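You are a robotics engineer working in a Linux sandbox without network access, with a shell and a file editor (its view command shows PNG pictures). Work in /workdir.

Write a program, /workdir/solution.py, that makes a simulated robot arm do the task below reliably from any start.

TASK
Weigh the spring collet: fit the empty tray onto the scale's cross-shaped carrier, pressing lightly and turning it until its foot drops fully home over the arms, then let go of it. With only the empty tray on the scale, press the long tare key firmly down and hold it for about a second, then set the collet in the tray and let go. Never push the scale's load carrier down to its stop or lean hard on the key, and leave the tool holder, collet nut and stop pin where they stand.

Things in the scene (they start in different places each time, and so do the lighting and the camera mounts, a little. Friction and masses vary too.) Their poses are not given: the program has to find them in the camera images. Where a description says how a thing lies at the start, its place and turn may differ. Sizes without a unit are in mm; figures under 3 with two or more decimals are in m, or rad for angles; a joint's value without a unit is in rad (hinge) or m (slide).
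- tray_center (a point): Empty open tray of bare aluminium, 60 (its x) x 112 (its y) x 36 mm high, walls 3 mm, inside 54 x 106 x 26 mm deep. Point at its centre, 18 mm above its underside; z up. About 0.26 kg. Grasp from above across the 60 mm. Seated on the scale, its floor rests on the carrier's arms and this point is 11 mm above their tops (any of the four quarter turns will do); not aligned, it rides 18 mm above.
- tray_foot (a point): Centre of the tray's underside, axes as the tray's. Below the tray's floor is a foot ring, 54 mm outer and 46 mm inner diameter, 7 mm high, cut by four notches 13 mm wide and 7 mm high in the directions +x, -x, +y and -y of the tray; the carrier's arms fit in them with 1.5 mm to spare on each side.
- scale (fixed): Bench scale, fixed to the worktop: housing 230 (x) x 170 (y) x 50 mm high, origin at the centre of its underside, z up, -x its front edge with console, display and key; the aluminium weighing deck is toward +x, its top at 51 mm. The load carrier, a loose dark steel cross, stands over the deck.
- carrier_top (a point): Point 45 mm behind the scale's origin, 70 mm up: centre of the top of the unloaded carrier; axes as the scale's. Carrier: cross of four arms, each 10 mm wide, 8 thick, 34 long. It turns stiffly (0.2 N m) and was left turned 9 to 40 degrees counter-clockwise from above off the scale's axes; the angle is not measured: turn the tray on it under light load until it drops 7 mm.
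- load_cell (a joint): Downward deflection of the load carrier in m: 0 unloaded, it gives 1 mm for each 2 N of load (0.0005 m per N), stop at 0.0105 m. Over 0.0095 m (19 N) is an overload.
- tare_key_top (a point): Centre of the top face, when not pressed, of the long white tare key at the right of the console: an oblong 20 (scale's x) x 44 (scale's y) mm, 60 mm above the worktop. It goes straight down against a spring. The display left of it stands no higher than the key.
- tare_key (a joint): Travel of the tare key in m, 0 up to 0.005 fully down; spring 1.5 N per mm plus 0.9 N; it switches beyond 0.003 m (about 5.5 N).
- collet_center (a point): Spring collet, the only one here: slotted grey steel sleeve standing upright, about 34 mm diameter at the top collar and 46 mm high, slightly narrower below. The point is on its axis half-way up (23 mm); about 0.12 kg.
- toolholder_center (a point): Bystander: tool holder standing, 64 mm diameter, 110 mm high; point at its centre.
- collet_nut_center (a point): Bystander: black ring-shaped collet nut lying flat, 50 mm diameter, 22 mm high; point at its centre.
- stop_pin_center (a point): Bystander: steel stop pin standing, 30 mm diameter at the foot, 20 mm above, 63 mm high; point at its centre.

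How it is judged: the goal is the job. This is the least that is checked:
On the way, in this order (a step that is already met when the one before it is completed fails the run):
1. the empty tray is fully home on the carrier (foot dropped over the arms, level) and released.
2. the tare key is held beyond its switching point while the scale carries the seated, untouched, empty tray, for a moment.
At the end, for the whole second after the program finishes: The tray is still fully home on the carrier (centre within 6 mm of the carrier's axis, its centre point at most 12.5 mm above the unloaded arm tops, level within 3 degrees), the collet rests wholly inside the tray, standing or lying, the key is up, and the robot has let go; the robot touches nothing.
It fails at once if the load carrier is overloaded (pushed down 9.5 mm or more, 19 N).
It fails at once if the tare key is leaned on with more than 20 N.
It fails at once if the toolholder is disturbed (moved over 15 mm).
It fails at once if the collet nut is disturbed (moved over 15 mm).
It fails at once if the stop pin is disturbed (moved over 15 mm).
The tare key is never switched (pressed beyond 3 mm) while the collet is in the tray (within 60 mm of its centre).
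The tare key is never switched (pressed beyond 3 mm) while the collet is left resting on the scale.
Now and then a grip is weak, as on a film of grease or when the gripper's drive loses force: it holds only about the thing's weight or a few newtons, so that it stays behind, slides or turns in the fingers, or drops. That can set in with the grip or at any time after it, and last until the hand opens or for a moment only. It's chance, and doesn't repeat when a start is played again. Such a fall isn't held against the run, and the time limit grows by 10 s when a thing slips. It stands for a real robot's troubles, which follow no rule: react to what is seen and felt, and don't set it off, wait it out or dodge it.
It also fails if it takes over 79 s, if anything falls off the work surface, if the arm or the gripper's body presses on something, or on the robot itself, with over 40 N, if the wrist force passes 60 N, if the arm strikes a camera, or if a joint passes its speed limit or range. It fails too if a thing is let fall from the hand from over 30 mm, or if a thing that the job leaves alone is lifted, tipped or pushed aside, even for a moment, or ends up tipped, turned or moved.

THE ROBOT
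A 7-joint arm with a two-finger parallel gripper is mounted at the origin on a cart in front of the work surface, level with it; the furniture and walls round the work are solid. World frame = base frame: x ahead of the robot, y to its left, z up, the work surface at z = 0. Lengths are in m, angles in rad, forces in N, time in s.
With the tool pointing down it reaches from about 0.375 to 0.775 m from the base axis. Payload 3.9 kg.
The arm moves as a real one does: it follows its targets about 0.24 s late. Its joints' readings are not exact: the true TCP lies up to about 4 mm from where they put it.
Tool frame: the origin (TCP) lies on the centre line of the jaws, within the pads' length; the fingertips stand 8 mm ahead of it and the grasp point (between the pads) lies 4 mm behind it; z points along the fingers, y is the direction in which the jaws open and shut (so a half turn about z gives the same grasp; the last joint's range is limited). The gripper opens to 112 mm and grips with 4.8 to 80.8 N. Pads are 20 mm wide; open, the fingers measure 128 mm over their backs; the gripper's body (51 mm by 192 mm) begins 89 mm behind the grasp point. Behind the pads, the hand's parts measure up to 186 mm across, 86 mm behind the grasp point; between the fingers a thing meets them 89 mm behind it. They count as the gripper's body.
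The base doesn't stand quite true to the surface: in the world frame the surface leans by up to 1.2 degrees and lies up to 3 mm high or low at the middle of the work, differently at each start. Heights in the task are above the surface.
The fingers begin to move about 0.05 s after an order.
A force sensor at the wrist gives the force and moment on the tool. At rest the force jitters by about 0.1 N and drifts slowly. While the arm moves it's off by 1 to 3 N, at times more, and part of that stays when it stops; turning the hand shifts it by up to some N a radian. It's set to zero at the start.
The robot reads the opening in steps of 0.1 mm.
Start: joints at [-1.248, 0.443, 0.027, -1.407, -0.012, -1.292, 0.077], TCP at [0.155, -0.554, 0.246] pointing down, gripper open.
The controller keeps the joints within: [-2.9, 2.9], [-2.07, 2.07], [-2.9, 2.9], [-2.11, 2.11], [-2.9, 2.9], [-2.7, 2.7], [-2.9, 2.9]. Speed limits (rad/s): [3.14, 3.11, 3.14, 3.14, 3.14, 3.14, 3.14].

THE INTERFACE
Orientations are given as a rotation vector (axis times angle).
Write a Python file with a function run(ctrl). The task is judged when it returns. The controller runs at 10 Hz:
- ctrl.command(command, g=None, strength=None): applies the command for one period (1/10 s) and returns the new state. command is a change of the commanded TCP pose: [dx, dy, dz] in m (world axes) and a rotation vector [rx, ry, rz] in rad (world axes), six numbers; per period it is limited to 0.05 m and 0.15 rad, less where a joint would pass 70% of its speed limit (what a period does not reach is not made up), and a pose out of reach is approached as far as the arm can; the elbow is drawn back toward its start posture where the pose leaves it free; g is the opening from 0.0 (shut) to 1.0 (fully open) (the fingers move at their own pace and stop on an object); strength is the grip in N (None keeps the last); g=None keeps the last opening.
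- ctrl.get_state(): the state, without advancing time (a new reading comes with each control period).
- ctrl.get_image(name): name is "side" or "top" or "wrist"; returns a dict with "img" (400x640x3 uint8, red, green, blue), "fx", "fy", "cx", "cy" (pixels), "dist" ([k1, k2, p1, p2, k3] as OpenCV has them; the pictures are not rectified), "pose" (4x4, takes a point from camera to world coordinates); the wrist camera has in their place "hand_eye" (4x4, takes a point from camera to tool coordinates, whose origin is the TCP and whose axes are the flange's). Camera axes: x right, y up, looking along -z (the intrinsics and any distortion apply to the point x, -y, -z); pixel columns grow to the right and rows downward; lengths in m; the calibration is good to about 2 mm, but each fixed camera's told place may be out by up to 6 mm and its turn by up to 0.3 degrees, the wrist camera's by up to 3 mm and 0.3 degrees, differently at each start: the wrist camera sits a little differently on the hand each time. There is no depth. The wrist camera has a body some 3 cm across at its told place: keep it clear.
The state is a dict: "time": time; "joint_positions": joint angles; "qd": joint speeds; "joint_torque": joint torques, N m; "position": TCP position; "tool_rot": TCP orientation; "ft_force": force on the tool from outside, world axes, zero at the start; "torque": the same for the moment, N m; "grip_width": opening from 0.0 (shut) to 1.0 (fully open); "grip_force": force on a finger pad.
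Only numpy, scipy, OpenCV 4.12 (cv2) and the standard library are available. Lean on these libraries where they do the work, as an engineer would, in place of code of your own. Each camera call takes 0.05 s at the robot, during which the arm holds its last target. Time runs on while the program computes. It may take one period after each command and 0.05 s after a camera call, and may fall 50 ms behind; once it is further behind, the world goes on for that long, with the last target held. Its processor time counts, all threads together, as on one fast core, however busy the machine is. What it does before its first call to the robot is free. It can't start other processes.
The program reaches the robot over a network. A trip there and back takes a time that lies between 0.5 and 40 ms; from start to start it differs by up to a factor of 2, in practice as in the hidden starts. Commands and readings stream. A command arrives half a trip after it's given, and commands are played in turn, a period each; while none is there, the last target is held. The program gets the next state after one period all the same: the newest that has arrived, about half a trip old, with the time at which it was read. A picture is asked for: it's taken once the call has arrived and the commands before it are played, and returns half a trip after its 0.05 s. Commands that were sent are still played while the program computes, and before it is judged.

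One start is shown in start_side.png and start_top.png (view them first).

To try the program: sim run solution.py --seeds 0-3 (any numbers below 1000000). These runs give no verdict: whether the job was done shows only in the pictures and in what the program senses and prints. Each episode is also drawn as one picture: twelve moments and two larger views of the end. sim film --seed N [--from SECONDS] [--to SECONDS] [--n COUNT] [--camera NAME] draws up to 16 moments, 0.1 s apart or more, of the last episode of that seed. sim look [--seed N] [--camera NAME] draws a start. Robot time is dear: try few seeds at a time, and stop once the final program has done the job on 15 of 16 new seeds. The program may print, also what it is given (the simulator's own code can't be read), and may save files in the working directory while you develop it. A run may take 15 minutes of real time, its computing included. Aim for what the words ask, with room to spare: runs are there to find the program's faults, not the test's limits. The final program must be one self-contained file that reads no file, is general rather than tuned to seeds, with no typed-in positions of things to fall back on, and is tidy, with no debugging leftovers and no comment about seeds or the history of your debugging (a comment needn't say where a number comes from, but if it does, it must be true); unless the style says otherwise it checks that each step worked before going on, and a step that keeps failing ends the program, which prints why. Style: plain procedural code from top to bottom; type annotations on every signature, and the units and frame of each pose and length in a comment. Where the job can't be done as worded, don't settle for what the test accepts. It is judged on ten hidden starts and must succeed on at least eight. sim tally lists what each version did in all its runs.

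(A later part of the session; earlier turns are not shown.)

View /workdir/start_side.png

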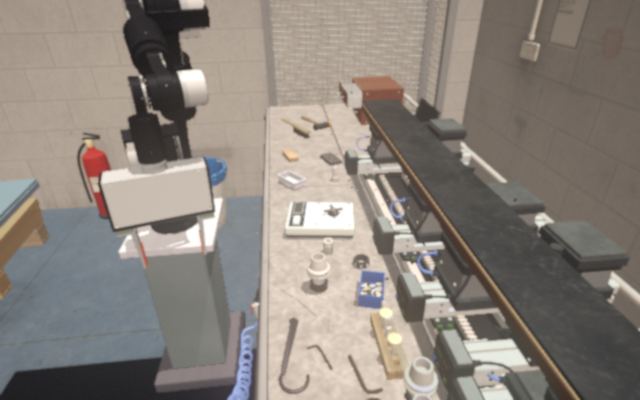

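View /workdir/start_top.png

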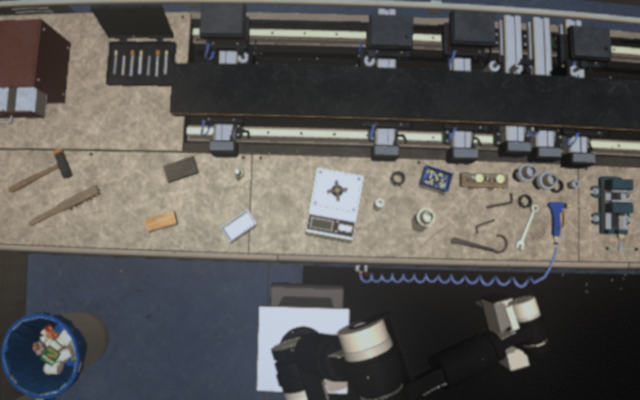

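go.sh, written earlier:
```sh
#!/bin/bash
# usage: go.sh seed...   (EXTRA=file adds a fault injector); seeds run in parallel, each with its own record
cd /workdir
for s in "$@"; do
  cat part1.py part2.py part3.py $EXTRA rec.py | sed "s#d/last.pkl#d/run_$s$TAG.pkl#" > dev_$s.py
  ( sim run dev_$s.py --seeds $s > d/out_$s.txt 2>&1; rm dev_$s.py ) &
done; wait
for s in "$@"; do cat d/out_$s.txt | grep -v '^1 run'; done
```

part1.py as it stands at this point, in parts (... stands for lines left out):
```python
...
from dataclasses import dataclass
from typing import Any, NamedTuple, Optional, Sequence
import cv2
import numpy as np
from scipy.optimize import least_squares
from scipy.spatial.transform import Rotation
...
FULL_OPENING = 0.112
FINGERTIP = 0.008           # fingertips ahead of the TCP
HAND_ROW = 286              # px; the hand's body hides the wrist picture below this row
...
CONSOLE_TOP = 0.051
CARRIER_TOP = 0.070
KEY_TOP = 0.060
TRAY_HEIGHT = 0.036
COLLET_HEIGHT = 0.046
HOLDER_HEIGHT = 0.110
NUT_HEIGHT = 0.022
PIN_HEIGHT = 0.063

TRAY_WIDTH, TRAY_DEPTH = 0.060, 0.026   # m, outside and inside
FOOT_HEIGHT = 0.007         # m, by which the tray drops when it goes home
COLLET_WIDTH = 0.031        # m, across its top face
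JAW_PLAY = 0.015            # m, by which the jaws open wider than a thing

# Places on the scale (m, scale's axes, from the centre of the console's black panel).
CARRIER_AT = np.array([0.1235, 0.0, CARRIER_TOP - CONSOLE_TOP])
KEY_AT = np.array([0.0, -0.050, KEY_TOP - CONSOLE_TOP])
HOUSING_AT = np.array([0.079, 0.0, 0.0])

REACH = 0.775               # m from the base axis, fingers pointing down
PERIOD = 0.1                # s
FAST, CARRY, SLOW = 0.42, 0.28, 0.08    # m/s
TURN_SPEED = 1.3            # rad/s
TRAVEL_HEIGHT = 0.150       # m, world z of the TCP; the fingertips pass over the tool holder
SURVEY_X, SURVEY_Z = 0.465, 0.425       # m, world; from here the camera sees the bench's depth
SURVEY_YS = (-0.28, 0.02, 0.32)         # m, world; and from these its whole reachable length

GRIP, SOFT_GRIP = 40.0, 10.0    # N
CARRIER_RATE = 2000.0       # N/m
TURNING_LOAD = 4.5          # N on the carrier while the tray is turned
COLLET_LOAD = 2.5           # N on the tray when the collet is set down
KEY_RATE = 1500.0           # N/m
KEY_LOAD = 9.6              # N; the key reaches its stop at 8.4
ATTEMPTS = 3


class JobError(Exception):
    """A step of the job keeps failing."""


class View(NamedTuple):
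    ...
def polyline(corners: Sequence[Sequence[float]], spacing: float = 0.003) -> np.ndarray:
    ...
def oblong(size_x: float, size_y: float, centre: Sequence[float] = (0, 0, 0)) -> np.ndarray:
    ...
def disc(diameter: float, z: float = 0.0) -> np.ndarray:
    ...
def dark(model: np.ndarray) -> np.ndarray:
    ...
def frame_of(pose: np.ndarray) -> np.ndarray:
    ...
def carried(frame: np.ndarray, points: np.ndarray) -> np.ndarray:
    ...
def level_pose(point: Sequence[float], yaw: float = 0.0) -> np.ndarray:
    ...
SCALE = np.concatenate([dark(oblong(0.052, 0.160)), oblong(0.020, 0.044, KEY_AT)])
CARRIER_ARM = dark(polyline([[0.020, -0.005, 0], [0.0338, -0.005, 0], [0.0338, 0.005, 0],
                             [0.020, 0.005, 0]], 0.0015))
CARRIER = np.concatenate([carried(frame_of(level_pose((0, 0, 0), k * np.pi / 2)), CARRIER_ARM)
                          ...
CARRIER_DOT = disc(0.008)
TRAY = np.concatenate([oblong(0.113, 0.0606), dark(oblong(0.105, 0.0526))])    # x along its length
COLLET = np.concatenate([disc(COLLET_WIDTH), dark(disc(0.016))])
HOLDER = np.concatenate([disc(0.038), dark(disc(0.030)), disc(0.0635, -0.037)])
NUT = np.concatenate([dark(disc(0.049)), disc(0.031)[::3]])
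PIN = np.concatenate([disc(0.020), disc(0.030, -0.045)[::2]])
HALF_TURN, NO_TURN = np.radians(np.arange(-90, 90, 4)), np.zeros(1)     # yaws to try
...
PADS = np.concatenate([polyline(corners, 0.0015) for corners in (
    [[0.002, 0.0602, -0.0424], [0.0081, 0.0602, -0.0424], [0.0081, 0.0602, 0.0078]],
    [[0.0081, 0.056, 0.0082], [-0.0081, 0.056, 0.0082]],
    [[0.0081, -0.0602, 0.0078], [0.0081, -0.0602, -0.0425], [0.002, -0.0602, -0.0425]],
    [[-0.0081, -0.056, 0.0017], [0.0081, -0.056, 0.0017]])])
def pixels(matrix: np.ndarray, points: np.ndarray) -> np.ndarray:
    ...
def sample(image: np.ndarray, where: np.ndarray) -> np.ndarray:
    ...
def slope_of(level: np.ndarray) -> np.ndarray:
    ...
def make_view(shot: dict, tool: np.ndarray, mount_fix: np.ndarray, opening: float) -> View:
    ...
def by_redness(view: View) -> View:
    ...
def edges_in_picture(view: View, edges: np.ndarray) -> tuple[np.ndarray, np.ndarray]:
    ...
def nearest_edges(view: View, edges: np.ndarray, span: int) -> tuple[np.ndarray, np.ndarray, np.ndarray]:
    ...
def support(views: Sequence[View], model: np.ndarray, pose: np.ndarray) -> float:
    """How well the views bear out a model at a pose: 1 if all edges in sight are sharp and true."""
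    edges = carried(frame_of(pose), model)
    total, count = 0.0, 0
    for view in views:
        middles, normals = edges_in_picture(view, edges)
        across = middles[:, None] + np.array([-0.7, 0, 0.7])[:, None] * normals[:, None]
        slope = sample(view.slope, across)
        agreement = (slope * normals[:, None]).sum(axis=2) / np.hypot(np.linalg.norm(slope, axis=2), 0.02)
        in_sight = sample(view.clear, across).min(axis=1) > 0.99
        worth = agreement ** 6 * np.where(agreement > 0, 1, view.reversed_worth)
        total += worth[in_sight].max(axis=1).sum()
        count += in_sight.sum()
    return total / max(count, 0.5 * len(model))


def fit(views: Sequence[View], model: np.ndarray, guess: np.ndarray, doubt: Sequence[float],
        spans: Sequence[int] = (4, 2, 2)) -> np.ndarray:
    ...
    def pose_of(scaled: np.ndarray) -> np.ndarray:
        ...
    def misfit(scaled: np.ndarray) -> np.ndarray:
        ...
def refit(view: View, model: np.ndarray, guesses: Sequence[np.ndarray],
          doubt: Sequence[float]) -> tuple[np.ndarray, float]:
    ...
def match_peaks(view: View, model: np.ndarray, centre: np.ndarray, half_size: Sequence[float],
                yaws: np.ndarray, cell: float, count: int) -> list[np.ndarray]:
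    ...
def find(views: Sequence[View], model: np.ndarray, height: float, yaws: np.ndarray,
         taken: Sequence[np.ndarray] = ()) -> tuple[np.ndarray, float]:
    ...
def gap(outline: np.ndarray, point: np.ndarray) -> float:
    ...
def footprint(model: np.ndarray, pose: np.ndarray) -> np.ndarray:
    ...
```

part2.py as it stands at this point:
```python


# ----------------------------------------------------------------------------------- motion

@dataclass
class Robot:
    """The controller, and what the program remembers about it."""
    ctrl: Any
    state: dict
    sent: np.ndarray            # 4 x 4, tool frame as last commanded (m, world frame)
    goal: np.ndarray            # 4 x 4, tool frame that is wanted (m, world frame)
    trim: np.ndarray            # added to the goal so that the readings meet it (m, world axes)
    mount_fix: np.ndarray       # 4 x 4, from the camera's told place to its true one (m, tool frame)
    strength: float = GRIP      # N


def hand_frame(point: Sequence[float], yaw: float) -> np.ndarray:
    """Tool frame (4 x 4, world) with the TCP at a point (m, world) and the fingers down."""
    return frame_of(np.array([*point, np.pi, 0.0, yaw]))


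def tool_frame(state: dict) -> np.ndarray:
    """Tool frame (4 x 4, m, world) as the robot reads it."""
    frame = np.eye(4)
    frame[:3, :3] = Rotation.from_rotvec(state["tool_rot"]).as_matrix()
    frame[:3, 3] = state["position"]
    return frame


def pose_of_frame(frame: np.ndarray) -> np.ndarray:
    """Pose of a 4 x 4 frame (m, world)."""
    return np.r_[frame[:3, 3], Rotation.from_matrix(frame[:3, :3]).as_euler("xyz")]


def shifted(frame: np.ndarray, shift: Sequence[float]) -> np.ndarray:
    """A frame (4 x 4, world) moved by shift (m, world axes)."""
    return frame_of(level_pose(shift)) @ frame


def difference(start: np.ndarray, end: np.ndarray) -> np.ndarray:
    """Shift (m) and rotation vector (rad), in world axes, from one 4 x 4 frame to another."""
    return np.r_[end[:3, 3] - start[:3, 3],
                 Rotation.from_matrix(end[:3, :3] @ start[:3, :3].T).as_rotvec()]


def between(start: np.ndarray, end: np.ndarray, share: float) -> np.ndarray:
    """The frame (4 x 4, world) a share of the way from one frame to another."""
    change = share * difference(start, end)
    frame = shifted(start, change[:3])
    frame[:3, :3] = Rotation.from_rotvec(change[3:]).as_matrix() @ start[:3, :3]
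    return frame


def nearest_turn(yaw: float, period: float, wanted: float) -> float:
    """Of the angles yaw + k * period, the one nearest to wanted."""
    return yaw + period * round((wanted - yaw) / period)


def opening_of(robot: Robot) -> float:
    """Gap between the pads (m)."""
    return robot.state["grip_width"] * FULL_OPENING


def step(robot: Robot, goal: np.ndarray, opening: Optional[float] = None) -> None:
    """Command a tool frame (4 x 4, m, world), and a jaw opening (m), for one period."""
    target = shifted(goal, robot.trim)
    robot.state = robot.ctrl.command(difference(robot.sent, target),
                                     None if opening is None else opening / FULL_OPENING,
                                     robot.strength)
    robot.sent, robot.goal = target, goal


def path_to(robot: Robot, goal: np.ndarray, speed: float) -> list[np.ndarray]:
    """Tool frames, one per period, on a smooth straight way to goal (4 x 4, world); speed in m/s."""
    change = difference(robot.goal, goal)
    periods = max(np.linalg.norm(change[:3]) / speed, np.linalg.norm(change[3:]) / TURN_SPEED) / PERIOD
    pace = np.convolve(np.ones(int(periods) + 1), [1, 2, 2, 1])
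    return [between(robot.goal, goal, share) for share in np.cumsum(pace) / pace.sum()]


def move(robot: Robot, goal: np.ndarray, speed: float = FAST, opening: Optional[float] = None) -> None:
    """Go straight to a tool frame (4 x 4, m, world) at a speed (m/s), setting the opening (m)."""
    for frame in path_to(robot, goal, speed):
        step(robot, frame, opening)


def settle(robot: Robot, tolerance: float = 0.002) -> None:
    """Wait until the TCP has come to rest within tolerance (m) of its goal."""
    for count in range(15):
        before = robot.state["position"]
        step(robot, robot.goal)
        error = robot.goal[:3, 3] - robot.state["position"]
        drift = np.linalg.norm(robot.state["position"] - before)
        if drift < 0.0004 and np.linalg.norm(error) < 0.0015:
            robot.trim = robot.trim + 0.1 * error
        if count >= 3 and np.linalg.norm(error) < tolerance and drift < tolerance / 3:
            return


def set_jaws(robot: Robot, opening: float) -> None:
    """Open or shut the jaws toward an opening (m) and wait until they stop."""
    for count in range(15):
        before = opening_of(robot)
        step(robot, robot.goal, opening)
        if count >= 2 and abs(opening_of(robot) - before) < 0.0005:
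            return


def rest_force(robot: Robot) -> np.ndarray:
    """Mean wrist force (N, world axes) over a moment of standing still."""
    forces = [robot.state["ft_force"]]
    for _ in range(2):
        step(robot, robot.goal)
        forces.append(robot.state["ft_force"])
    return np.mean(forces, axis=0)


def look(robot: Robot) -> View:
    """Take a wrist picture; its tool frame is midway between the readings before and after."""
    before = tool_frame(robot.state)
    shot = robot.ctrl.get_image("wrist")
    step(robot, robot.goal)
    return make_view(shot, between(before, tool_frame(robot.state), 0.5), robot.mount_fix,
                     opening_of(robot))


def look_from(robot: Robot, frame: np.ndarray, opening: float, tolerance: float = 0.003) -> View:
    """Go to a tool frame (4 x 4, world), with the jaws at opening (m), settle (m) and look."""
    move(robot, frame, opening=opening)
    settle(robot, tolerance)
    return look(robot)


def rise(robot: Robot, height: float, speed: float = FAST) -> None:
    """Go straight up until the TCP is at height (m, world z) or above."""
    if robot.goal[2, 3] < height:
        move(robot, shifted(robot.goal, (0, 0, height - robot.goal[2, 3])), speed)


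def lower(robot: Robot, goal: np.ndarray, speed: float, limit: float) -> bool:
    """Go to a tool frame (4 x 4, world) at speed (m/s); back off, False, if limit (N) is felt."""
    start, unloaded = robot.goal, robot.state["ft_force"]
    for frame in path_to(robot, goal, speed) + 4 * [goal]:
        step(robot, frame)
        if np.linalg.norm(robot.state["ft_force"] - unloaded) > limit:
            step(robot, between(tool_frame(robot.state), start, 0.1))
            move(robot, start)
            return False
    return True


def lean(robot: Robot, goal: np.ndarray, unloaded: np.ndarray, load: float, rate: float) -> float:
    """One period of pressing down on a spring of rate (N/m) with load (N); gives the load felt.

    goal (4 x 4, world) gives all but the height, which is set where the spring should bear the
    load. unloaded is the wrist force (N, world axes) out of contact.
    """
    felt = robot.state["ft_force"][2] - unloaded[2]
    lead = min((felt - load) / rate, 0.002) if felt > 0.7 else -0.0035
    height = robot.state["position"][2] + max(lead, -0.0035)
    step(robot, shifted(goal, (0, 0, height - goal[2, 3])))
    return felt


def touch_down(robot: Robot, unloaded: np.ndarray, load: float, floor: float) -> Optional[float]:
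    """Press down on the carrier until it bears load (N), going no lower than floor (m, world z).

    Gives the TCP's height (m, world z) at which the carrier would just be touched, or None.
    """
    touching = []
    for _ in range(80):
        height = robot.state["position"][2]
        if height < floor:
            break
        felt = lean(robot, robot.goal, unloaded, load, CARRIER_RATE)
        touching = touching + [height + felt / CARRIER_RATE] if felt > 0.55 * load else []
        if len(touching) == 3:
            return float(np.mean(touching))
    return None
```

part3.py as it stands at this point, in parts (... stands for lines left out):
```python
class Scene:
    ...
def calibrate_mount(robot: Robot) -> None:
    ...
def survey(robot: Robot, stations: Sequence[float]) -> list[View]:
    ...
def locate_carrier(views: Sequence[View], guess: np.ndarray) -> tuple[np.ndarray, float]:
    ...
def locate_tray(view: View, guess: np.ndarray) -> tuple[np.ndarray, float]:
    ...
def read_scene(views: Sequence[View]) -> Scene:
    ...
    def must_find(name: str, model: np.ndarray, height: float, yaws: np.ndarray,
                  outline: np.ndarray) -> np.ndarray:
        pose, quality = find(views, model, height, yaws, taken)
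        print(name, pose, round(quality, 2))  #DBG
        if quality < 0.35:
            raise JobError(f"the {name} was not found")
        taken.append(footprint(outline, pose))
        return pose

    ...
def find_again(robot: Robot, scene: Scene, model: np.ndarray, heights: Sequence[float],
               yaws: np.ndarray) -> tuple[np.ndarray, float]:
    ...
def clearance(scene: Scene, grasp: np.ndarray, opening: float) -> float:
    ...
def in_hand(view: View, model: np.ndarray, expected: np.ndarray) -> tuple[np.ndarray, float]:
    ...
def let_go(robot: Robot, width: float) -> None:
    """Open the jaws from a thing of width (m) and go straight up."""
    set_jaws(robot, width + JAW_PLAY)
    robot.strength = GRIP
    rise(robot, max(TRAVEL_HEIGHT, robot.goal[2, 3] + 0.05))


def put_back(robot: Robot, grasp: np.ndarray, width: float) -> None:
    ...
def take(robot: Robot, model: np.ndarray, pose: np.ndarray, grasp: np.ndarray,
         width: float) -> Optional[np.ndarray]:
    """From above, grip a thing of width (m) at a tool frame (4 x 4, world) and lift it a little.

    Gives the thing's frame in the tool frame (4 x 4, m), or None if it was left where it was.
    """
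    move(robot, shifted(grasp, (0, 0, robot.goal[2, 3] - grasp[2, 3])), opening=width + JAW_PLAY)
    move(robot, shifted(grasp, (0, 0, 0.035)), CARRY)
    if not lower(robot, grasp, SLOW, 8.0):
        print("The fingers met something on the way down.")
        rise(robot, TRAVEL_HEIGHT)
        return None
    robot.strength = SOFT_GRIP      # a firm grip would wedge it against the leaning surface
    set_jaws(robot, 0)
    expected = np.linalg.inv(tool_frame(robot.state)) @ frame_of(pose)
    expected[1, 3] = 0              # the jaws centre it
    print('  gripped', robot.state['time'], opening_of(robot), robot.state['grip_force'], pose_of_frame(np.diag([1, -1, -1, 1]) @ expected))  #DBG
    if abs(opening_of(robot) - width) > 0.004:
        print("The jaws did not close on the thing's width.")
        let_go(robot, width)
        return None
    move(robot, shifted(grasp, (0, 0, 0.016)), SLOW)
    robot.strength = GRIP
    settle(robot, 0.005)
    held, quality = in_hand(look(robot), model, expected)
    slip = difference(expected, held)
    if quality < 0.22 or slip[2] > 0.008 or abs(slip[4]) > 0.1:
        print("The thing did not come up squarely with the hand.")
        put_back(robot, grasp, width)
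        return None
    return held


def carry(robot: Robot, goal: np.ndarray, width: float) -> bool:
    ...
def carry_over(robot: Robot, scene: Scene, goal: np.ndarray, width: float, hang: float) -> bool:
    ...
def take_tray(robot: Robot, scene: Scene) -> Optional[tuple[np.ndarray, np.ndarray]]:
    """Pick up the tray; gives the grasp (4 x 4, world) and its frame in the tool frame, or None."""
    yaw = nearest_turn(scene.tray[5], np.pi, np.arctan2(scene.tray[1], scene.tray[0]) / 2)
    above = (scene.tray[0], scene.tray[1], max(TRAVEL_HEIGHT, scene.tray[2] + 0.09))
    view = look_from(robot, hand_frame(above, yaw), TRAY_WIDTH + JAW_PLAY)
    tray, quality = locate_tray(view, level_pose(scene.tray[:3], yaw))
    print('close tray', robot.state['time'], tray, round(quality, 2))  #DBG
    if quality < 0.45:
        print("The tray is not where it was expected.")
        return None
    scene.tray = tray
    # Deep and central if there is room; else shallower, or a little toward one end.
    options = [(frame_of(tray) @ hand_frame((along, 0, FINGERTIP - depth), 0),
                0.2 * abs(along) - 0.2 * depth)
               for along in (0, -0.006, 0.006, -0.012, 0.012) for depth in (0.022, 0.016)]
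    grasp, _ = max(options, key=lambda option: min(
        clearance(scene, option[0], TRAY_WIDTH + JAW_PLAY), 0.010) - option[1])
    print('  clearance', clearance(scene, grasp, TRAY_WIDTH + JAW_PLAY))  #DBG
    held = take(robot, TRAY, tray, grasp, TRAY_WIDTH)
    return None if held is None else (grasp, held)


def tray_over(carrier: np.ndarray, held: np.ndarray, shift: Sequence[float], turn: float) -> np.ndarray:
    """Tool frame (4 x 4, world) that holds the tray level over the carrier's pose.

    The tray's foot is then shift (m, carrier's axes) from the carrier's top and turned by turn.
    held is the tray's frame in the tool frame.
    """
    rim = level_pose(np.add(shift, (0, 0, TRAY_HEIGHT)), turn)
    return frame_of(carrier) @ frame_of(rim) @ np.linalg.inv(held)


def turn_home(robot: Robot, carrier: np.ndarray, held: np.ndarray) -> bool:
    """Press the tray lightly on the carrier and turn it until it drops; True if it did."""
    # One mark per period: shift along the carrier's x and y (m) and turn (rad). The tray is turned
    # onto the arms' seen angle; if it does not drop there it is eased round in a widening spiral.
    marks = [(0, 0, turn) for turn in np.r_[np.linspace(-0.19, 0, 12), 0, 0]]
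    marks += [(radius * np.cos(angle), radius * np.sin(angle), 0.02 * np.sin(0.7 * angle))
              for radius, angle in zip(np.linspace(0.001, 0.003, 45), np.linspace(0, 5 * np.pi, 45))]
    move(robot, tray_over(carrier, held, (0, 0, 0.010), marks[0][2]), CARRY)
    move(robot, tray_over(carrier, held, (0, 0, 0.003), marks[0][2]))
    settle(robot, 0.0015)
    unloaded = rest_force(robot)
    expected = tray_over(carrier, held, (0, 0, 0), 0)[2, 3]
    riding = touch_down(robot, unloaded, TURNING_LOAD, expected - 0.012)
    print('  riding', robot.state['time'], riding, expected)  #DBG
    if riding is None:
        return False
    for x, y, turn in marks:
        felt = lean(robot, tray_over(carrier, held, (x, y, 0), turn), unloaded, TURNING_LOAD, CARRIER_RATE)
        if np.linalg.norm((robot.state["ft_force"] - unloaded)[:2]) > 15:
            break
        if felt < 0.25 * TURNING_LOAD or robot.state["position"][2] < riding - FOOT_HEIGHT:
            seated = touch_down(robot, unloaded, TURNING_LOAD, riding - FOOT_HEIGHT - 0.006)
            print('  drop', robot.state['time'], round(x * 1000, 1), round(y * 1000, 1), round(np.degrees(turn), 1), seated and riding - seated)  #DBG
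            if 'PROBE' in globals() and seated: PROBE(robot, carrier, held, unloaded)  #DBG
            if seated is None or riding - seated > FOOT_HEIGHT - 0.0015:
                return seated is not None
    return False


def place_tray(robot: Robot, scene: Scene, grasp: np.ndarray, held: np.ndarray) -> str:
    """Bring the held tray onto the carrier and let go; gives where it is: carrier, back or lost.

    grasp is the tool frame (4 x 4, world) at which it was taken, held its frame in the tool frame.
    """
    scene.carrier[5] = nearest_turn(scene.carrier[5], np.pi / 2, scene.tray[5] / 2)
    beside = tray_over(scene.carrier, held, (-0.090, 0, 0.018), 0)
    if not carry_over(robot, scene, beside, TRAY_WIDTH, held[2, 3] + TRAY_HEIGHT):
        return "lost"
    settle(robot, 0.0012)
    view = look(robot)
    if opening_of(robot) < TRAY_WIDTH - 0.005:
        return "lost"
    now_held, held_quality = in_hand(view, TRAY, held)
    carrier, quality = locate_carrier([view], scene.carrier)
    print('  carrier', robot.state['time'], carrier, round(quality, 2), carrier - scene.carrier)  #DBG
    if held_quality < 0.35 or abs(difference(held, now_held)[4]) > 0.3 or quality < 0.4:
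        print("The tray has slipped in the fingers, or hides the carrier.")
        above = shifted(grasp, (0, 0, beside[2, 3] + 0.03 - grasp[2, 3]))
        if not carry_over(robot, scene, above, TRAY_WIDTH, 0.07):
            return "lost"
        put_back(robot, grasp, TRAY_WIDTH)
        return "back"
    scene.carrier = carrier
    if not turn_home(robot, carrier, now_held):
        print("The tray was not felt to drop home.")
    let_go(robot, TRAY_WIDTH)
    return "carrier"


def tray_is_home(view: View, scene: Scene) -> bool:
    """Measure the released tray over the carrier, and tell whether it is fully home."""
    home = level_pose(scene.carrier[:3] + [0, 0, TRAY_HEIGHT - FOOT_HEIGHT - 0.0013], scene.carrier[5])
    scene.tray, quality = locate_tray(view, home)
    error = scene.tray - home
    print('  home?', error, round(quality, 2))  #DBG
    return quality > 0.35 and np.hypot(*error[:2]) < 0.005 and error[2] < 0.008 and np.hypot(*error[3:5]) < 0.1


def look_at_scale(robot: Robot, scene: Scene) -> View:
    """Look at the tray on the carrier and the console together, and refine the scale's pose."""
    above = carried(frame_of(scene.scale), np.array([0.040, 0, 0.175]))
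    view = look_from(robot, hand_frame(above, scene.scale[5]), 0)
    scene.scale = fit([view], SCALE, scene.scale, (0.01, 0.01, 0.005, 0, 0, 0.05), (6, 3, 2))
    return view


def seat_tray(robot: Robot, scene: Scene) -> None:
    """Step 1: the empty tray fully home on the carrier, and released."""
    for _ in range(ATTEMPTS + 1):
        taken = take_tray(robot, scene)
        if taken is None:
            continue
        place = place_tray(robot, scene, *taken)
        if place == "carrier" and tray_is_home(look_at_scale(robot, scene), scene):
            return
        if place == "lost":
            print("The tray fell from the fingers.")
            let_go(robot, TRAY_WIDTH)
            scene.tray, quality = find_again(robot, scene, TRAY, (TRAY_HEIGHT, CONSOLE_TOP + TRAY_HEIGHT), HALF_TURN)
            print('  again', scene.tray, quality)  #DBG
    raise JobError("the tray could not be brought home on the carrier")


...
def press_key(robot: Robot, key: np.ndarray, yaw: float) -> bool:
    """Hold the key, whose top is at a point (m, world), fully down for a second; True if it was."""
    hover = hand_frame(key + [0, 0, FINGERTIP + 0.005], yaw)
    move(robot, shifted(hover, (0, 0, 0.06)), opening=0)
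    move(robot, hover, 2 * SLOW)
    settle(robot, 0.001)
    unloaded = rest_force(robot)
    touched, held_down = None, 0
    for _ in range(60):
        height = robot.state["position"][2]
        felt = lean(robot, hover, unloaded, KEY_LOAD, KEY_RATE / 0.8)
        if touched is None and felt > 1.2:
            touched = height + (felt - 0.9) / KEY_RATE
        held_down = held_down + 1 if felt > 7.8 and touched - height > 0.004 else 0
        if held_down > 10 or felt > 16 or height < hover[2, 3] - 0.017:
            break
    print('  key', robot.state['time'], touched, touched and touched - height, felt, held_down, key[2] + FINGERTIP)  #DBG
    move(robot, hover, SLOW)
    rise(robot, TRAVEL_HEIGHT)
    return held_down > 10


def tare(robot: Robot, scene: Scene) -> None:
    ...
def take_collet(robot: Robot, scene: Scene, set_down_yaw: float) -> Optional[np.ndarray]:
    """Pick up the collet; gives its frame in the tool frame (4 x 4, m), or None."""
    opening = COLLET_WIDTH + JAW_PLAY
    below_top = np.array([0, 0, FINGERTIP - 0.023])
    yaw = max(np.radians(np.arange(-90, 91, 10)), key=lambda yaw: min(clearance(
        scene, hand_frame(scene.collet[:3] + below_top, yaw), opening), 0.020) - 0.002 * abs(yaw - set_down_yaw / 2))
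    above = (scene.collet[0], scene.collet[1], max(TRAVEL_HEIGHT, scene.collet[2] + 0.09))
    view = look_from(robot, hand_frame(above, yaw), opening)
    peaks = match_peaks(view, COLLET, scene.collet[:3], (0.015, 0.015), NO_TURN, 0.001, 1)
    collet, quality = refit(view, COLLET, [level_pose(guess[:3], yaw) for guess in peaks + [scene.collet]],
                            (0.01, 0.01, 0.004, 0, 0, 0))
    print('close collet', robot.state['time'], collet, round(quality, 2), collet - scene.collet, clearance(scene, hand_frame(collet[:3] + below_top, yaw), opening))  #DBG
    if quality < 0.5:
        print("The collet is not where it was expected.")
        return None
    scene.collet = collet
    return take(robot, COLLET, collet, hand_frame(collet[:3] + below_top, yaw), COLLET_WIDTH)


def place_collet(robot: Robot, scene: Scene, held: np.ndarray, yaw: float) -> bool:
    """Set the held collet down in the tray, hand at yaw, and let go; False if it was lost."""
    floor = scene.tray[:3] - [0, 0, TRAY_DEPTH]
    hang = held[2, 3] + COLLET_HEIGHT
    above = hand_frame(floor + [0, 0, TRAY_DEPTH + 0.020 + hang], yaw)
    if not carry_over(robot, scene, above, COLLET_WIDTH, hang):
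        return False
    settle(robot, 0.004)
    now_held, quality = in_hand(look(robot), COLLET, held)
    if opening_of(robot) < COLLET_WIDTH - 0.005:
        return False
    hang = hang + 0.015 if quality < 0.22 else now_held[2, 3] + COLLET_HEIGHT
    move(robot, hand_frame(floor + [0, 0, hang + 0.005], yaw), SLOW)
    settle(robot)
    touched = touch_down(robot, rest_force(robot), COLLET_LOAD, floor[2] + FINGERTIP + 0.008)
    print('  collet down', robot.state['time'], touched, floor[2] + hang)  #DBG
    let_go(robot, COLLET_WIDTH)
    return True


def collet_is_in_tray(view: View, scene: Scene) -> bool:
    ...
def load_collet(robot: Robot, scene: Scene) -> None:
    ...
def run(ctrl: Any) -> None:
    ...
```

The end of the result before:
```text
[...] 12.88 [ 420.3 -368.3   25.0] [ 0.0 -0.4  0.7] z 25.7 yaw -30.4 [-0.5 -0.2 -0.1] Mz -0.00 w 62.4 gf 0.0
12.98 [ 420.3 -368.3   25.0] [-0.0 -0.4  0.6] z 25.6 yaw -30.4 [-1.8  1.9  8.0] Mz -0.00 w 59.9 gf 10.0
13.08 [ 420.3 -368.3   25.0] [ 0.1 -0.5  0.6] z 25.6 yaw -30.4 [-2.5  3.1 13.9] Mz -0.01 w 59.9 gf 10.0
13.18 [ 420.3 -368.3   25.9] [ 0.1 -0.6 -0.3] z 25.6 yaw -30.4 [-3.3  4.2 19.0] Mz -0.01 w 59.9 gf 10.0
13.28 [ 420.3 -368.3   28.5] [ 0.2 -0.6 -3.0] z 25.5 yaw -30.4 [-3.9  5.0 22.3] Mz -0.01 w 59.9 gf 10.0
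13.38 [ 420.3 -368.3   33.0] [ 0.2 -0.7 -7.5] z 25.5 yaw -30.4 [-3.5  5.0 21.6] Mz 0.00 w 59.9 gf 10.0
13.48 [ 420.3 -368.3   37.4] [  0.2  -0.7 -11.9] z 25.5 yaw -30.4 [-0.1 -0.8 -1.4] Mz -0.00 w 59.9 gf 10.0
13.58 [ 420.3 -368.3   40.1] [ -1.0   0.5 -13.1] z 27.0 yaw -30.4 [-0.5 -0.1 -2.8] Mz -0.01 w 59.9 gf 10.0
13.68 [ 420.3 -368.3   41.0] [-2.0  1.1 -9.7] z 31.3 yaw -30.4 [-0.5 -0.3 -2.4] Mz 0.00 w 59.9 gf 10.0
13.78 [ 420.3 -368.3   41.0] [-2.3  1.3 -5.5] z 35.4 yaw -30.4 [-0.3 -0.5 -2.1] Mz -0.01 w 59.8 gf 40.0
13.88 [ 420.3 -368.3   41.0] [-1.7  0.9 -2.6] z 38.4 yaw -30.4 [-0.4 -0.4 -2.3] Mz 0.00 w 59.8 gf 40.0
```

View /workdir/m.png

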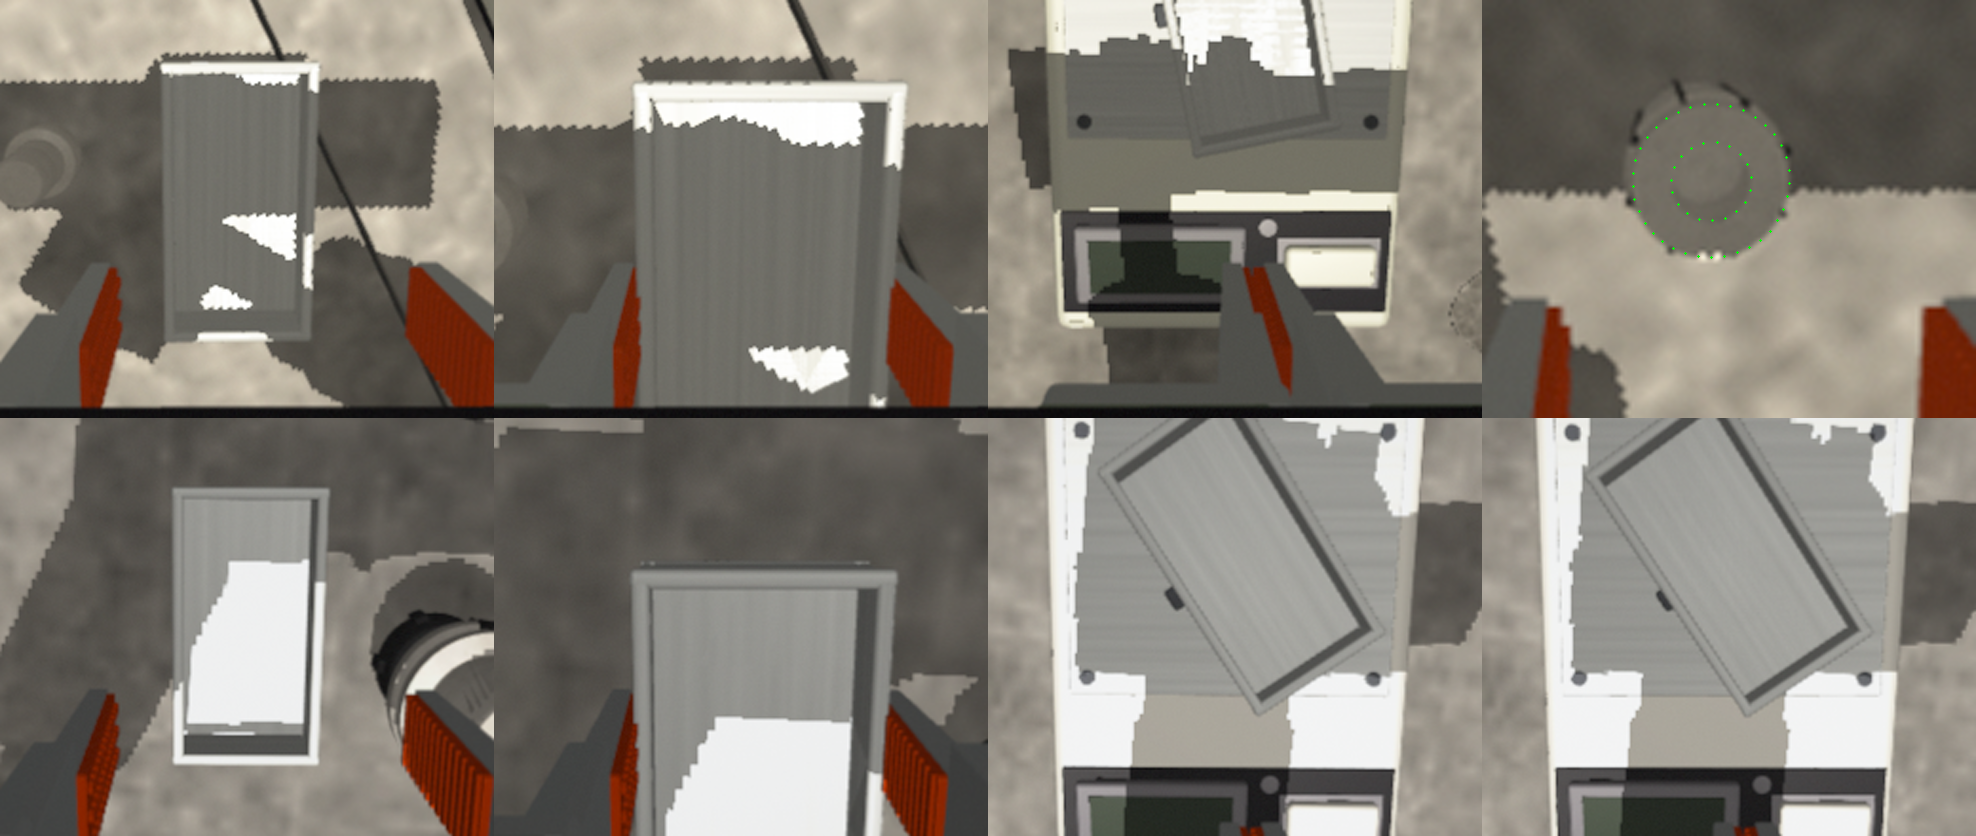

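```bash
cd /workdir; python3 - <<'E'
s=open('part1.py').read()
s=s.replace('GRIP, SOFT_GRIP = 40.0, 10.0 ','GRIP, SOFT_GRIP = 40.0, 8.0  ')
s=s.replace('''JAW_PLAY =''','''HELD_TRAY_ERROR = np.array([0.001, 0.0003, 0])  # m, tray's axes; seen less true place, when held
JAW_PLAY =''')
s=s.replace("np.hypot(np.linalg.norm(slope, axis=2), 0.02)","np.hypot(np.linalg.norm(slope, axis=2), 0.015)")
open('part1.py','w').write(s)
s=open('part2.py').read()
a=s.index('def lean(');b=s.index('def touch_down(')
s=s[:a]+'''def lean(robot: Robot, unloaded: np.ndarray, load: float, rate: float) -> float:
    """One period of pressing down on a spring of rate (N/m) with load (N); gives the load felt.

    The hand is sent to the height at which the spring should bear the load. unloaded is the
    wrist force (N, world axes) out of contact.
    """
    felt = robot.state["ft_force"][2] - unloaded[2]
    lead = np.clip((felt - load) / rate, -MAX_LEAD, MAX_LEAD) if felt > 0.7 else -MAX_LEAD
    step(robot, at_height(robot.goal, robot.state["position"][2] + lead))
    return felt


'''+s[b:]
s=s.replace("lean(robot, robot.goal, unloaded","lean(robot, unloaded")
s=s.replace('''def difference(''','''def at_height(frame: np.ndarray, height: float) -> np.ndarray:
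    """A frame (4 x 4, world) moved up or down to height (m, world z)."""
    return shifted(frame, (0, 0, height - frame[2, 3]))


def difference(''')
s=s.replace("move(robot, shifted(robot.goal, (0, 0, height - robot.goal[2, 3])), speed)","move(robot, at_height(robot.goal, height))").replace("height: float, speed: float = FAST","height: float")
open('part2.py','w').write(s)
s=open('part1.py').read()
s=s.replace("ATTEMPTS = 3","MAX_LEAD = 0.0035           # m, of the command over the hand while feeling for contact\nATTEMPTS = 3")
open('part1.py','w').write(s)

s=open('part3.py').read()
s=s.replace('''    robot.strength = GRIP
    settle(robot, 0.005)
''','''    settle(robot, 0.008)
    robot.strength = GRIP
    step(robot, robot.goal)
''')
s=s.replace('''    rim = level_pose(np.add(shift, (0, 0, TRAY_HEIGHT)), turn)''','''    rim = level_pose(HELD_TRAY_ERROR + shift + (0, 0, TRAY_HEIGHT), turn)''')
s=s.replace("(0, 0, 0.010), marks","(0, 0, 0.012), marks").replace("(0, 0, 0.003), marks","(0, 0, 0.006), marks")
a=s.index('    for x, y, turn in marks:');b=s.index('def place_tray(')
s=s[:a]+'''    touching = riding
    for x, y, turn in marks:
        step(robot, at_height(tray_over(carrier, held, (x, y, 0), turn),
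                              touching - TURNING_LOAD / CARRIER_RATE))
        felt = robot.state["ft_force"] - unloaded
        if np.hypot(*felt[:2]) > 15:
            break
        if felt[2] < 0.25 * TURNING_LOAD:
            touching = touch_down(robot, unloaded, TURNING_LOAD, riding - FOOT_HEIGHT - 0.006)
            print('  drop', robot.state['time'], round(x * 1000, 1), round(y * 1000, 1), round(np.degrees(turn), 1), touching and riding - touching)  #DBG
            if touching is None or riding - touching > FOOT_HEIGHT - 0.0012:
                return touching is not None
    return False


'''+s[b:]
s=s.replace('''    if not turn_home(robot, carrier, now_held):
        print("The tray was not felt to drop home.")
    let_go(robot, TRAY_WIDTH)
    return "carrier"''','''    dropped_home = turn_home(robot, carrier, now_held)
    let_go(robot, TRAY_WIDTH)
    scene.tray = carrier + [0, 0, TRAY_HEIGHT - FOOT_HEIGHT * dropped_home, 0, 0, 0]
    return "home" if dropped_home else "loose"''')
s=s.replace("held_quality < 0.35","held_quality < 0.3")
a=s.index('def tray_is_home(');b=s.index('def look_at_scale(')
s=s[:a]+'''def tray_stayed(view: View, scene: Scene) -> bool:
    """Whether the view shows the released tray still centred on the carrier and in line with it."""
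    tray, quality = refit(view, TRAY, [scene.tray], (0.01, 0.01, 0.001, 0, 0, 0.1))
    error = tray - scene.tray
    print('  home?', error, round(quality, 2))  #DBG
    return quality > 0.3 and np.hypot(*error[:2]) < 0.005 and abs(error[5]) < 0.1


'''+s[b:]
s=s.replace('place == "carrier" and tray_is_home(','place == "home" and tray_stayed(')
s=s.replace('''    tray, quality = locate_tray(view, level_pose(scene.tray[:3], yaw))''','''    tray, quality = refit(view, TRAY, [level_pose(scene.tray[:3], yaw)], (0.01, 0.01, 0.01, 0, 0, 0.1))''')
s=s.replace("FINGERTIP + 0.005], yaw)","FINGERTIP + 0.007], yaw)").replace("lean(robot, hover, unloaded","lean(robot, unloaded")
s=s.replace('''felt > 7.8 and touched - height > 0.004 else 0
        if held_down > 10 or felt > 16 or height < hover[2, 3] - 0.017:''','''felt > 6.8 and touched - height > 0.0036 else 0
        if held_down >= 9 or felt > 13 or height < hover[2, 3] - 0.019:''').replace('''    move(robot, hover, SLOW)
    rise(robot, TRAVEL_HEIGHT)
    return held_down > 10''','''    step(robot, hover)
    rise(robot, TRAVEL_HEIGHT)
    return held_down >= 6''')
s=s.replace("    if quality < 0.5:\n        print(\"The collet is not where","    if quality < 0.35:\n        print(\"The collet is not where").replace("    if quality < 0.45:\n        print(\"The tray is not","    if quality < 0.4:\n        print(\"The tray is not")
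s=s.replace("hang + 0.005], yaw)","hang + 0.006], yaw)")
open('part3.py','w').write(s)
E
cat > fault.py <<'E'


def FAULT(s,g,strength):
    # opens the jaws a little for 0.4 s, DELAY s after the first firm grip on the chosen thing
    WIDTH,DELAY=@W@,@D@
    st=s.log[-1] if s.log else None
    if st is None: return g,strength
    if not hasattr(s,'t0') and st['grip_force']>30 and abs(st['grip_width']*112-WIDTH)<4: s.t0=st['time']+DELAY
    if hasattr(s,'t0') and s.t0<=st['time']<s.t0+0.35:
        if not hasattr(s,'said'): s.said=1;print('FAULT at',st['time'],st['position'])
        return (WIDTH+3)/112,strength
    return s.g,strength
E
cat > gof.sh <<'E'
#!/bin/bash
# usage: gof.sh seed:width:delay ...
cd /workdir
for a in "$@"; do IFS=: read s w d <<< "$a"; sed "s/@W@/$w/;s/@D@/$d/" fault.py > d/fault_$s.py; EXTRA=d/fault_$s.py TAG=f ./go.sh $s > d/fo_$s.txt & done; wait
for a in "$@"; do IFS=: read s w d <<< "$a"; echo "=== $a"; grep -v -E '^    (scale|tray|tool holder|collet nut|collet|stop pin) \[|printed:' d/fo_$s.txt; done
E
chmod +x gof.sh; ./gof.sh 3:31:1.2 44:31:2.0 15:60:1.2 27:60:2.6
```

```text
=== 3:31:1.2
seed 3: ran (66.24 s, 1.82 s of it while the program computed)
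  peaks (forces smoothed over 0.04 s; joint_speed as a share of its limit): {'wrist_N': 14.72, 'joint_speed': 0.46}
    close tray 9.725 [ 0.5553  0.2466  0.0374  0.      0.     -0.4736] 0.75
      clearance 0.018296130095043335
      gripped 12.425 0.06002440677966102 7.986333221197128 [-0.0001  0.      0.0133  0.0002  0.0014  0.0001]
      in hand [ 0.0009  0.0005  0.0116  0.0002  0.0014 -0.0008] 0.62
      in hand [ 0.0013  0.0008  0.0127  0.0002  0.0014 -0.0011] 0.5
      carrier 17.1417 [0.6015 0.0385 0.0693 0.     0.     0.2257] 0.87 [ 0.0001 -0.0034  0.0021  0.      0.      0.0059]
      riding 20.4417 0.09393716089208191 0.09259940583931342
      drop 22.7417 0 0 -2.0 0.006902436271094853
      home? [-0.0004  0.0004  0.001   0.      0.     -0.0258] 0.65
      key 29.5083 0.06456352809367971 0.005012977416373979 9.301296964264383 9 0.06294726622585028
    close collet 31.7667 [ 0.4895 -0.2404  0.041   0.      0.     -0.6981] 0.56 [ 0.0021 -0.003   0.0034  0.      0.     -0.6981] 0.028048478267398497
      gripped 34.4667 0.03177762711864406 8.000225148934987 [-0.0002  0.      0.015   0.0006  0.0008  0.0001]
      in hand [-0.0006  0.0002  0.0142  0.0006  0.0008  0.    ] 0.41
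    FAULT at 36.825 [ 0.495  -0.2272  0.1485]
    The collet is not in the tray.
      again [0.6049 0.31   0.0326 0.     0.     0.    ] 0.649041681355544
    close collet 43.7083 [ 0.6071  0.3112  0.0305  0.      0.     -0.6981] 0.37 [ 0.0022  0.0013 -0.0021  0.      0.     -0.6981] 0.0
      gripped 46.4083 0.028930169491525427 7.993513553228695 [-0.0001  0.      0.0146 -0.0001  0.0015  0.001 ]
      in hand [ 0.0003  0.0006  0.0109 -0.0001  0.0015  0.001 ] 0.23
      in hand [ 0.0002  0.0006  0.0105 -0.0001  0.0015  0.001 ] 0.23
      collet down 54.7333 None 0.10784685210241031
      in tray? [ 0.0017 -0.0036  0.0236] 0.24
      in tray? [-0.0111  0.042   0.0193] 0.28
      in tray? [-0.0258 -0.0003  0.0199] 0.23
      in tray? [-0.0205  0.0193  0.0206] 0.18
    The collet is not in the tray.
      again [0.6268 0.4044 0.0459 0.     0.     0.    ] 0.42130177184595013
    close collet 63.9667 [ 0.6152  0.4112  0.0452  0.      0.     -0.6981] 0.17 [-0.0116  0.0067 -0.0007  0.      0.     -0.6981] 0.04422631961671316
    The collet is not where it was expected.
    close collet 64.9333 [ 0.6274  0.4041  0.0462  0.      0.     -0.6981] 0.18 [ 0.0006 -0.0003  0.0003  0.      0.     -0.6981] 0.03712208886716628
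    The collet is not where it was expected.
    Stopped: the collet could not be set in the tray.
    [ 0.0001  0.0001 -0.0005] [-0.     -0.0003  0.001   0.      0.      0.0014]
seed 3 drawn, picture: /workdir/pics/film_25_3.png
=== 44:31:2.0
seed 44: ran (57.12 s, 1.66 s of it while the program computed)
  peaks (forces smoothed over 0.04 s; joint_speed as a share of its limit): {'wrist_N': 17.08, 'joint_speed': 0.47}
    close tray 9.325 [0.5469 0.2813 0.0326 0.     0.     0.5722] 0.95
      clearance 0.023534985331697907
      gripped 12.025 0.06002440677966102 8.006702363491058 [ 0.0014  0.      0.0138  0.0002 -0.0001 -0.0003]
      in hand [ 0.0013  0.0005  0.0104  0.0002 -0.0001 -0.0006] 0.81
      in hand [ 0.0013  0.0003  0.0099  0.0002 -0.0001 -0.001 ] 0.74
      carrier 16.7333 [ 0.5637 -0.1201  0.0688  0.      0.      0.4216] 0.9 [ 0.0011 -0.0024  0.0042  0.      0.      0.0005]
      riding 20.5333 0.09602648857379248 0.09490653696399953
      drop 23.1333 0 0 -1.0 0.00709644641815961
      home? [-0.0008 -0.0004  0.0013  0.      0.     -0.0154] 0.83
      key 29.6917 0.06836262046057114 0.0051066114420688785 8.741397288303828 9 0.06592287001250813
    close collet 31.8417 [ 0.5148 -0.302   0.0466  0.      0.     -0.3491] 0.94 [ 0.0012 -0.0008  0.0021  0.      0.     -0.3491] 0.024593482918002948
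      gripped 34.4417 0.031663728813559326 7.99989877155781 [-0.0003  0.      0.0148  0.0001  0.0011 -0.    ]
      in hand [ 0.      0.0005  0.0152  0.0001  0.0011 -0.    ] 0.96
    FAULT at 37.5917 [ 0.5609 -0.1372  0.1639]
      in hand [ 0.      0.0005  0.0152  0.0001  0.0011 -0.    ] 0.0
    The collet is not in the tray.
      again [ 0.5635 -0.1216  0.1137  0.      0.      0.    ] 0.7875016288702847
    close collet 44.7083 [ 0.5637 -0.1223  0.1139  0.      0.     -0.5236] 0.87 [ 0.0003 -0.0008  0.0002  0.      0.     -0.5236] 0.04336795436323757
    The fingers met something on the way down.
    close collet 48.7667 [ 0.5649 -0.1231  0.1149  0.      0.     -0.5236] 0.88 [ 0.0012 -0.0007  0.001   0.      0.      0.    ] 0.04434360566555635
    The fingers met something on the way down.
    close collet 52.9167 [ 0.564  -0.1241  0.1151  0.      0.     -0.5236] 0.85 [-0.001  -0.001   0.0002  0.      0.      0.    ] 0.044568901589436834
    The fingers met something on the way down.
    Stopped: the collet could not be set in the tray.
    [-0.0001  0.0001 -0.0004] [0.0006 0.0017 0.0019 0.     0.     0.0004]
seed 44 drawn, picture: /workdir/pics/film_23_44.png
=== 15:60:1.2
seed 15: ran (57.08 s, 2.91 s of it while the program computed)
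  peaks (forces smoothed over 0.04 s; joint_speed as a share of its limit): {'wrist_N': 13.82, 'joint_speed': 0.46}
    close tray 9.1083 [ 0.3707  0.3024  0.0395  0.      0.     -0.3239] 0.86
      clearance 0.17209600576249603
      gripped 11.8083 0.06002440677966102 8.020585030317307 [ 0.0004  0.      0.0137  0.0011  0.0009 -0.0002]
      in hand [ 0.0024  0.0005  0.011   0.0011  0.0009 -0.0048] 0.78
    FAULT at 14.1667 [0.3783 0.2686 0.1042]
    The tray fell from the fingers.
      again [ 0.3799  0.2209  0.0365  0.      0.     -0.2498] 0.7612596579167059
    close tray 21.7917 [ 0.3828  0.2189  0.0393  0.      0.     -0.25  ] 0.86
      clearance 0.0861606276062211
      gripped 24.4917 0.06002440677966102 8.0049267411232 [ 0.0001  0.      0.0133  0.0002  0.0013 -0.    ]
      in hand [ 0.0015  0.0006  0.01    0.0002  0.0013 -0.0057] 0.77
      in hand [ 0.0015  0.0008  0.0104  0.0002  0.0013 -0.0088] 0.7
      carrier 28.7 [ 0.5453 -0.0815  0.0644  0.      0.      0.2733] 0.89 [ 0.0019 -0.0034  0.0049  0.      0.      0.0023]
      riding 32.5 0.09174397228058252 0.08999748190552387
      drop 35.1 0 0 -1.0 0.007060006619294512
      home? [-0.0003  0.0004  0.0005  0.      0.     -0.0119] 0.67
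      key 41.8583 0.06345698764156855 0.0048766804469052225 8.553004544768196 9 0.06241637213186134
    close collet 44.1083 [ 0.5752 -0.2845  0.0367  0.      0.     -0.3491] 0.8 [ 0.001  -0.0017  0.0029  0.      0.     -0.3491] 0.015274666601412417
      gripped 46.8083 0.031663728813559326 7.999745398046798 [-0.0002  0.      0.0146  0.0002  0.0012 -0.    ]
      in hand [ 0.0001  0.0001  0.0153  0.0002  0.0012 -0.    ] 0.74
      in hand [ 0.0002  0.0001  0.0155  0.0002  0.0012 -0.    ] 0.85
      collet down 53.7167 0.09702981094609242 0.09787108083895307
      in tray? [0.001  0.0001 0.0189] 0.71
    Done: the collet is in the tray on the tared scale.
    [-0.      0.0001 -0.0002] [-0.0003  0.0026  0.002  -0.     -0.     -0.0007]
seed 15 drawn, picture: /workdir/pics/film_22_15.png
=== 27:60:2.6
seed 27: stopped at 26.25 s: the force at the wrist passed 60 N (26.25 s, 2.87 s of it while the program computed)
  peaks (forces smoothed over 0.04 s; joint_speed as a share of its limit): {'wrist_N': 67.23, 'joint_speed': 0.45}
    close tray 9.9 [ 0.4502 -0.236   0.0377  0.      0.     -1.2451] 0.91
      clearance 0.04238774393735781
      gripped 12.6 0.06002440677966102 8.04043136537075 [-0.0002  0.      0.0134 -0.0001  0.0007  0.0008]
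      in hand [-0.0005  0.0003  0.0085 -0.0001  0.0007  0.003 ] 0.8
    FAULT at 16.3583 [0.52   0.1319 0.119 ]
    The tray fell from the fingers.
      again [0.4485 0.1016 0.0465 0.     0.     1.4976] 0.6347327358251224
    close tray 24.7083 [0.4485 0.1023 0.0481 0.     0.     1.4933] 0.57
      clearance 0.0
seed 27 drawn, picture: /workdir/pics/film_24_27.png
```

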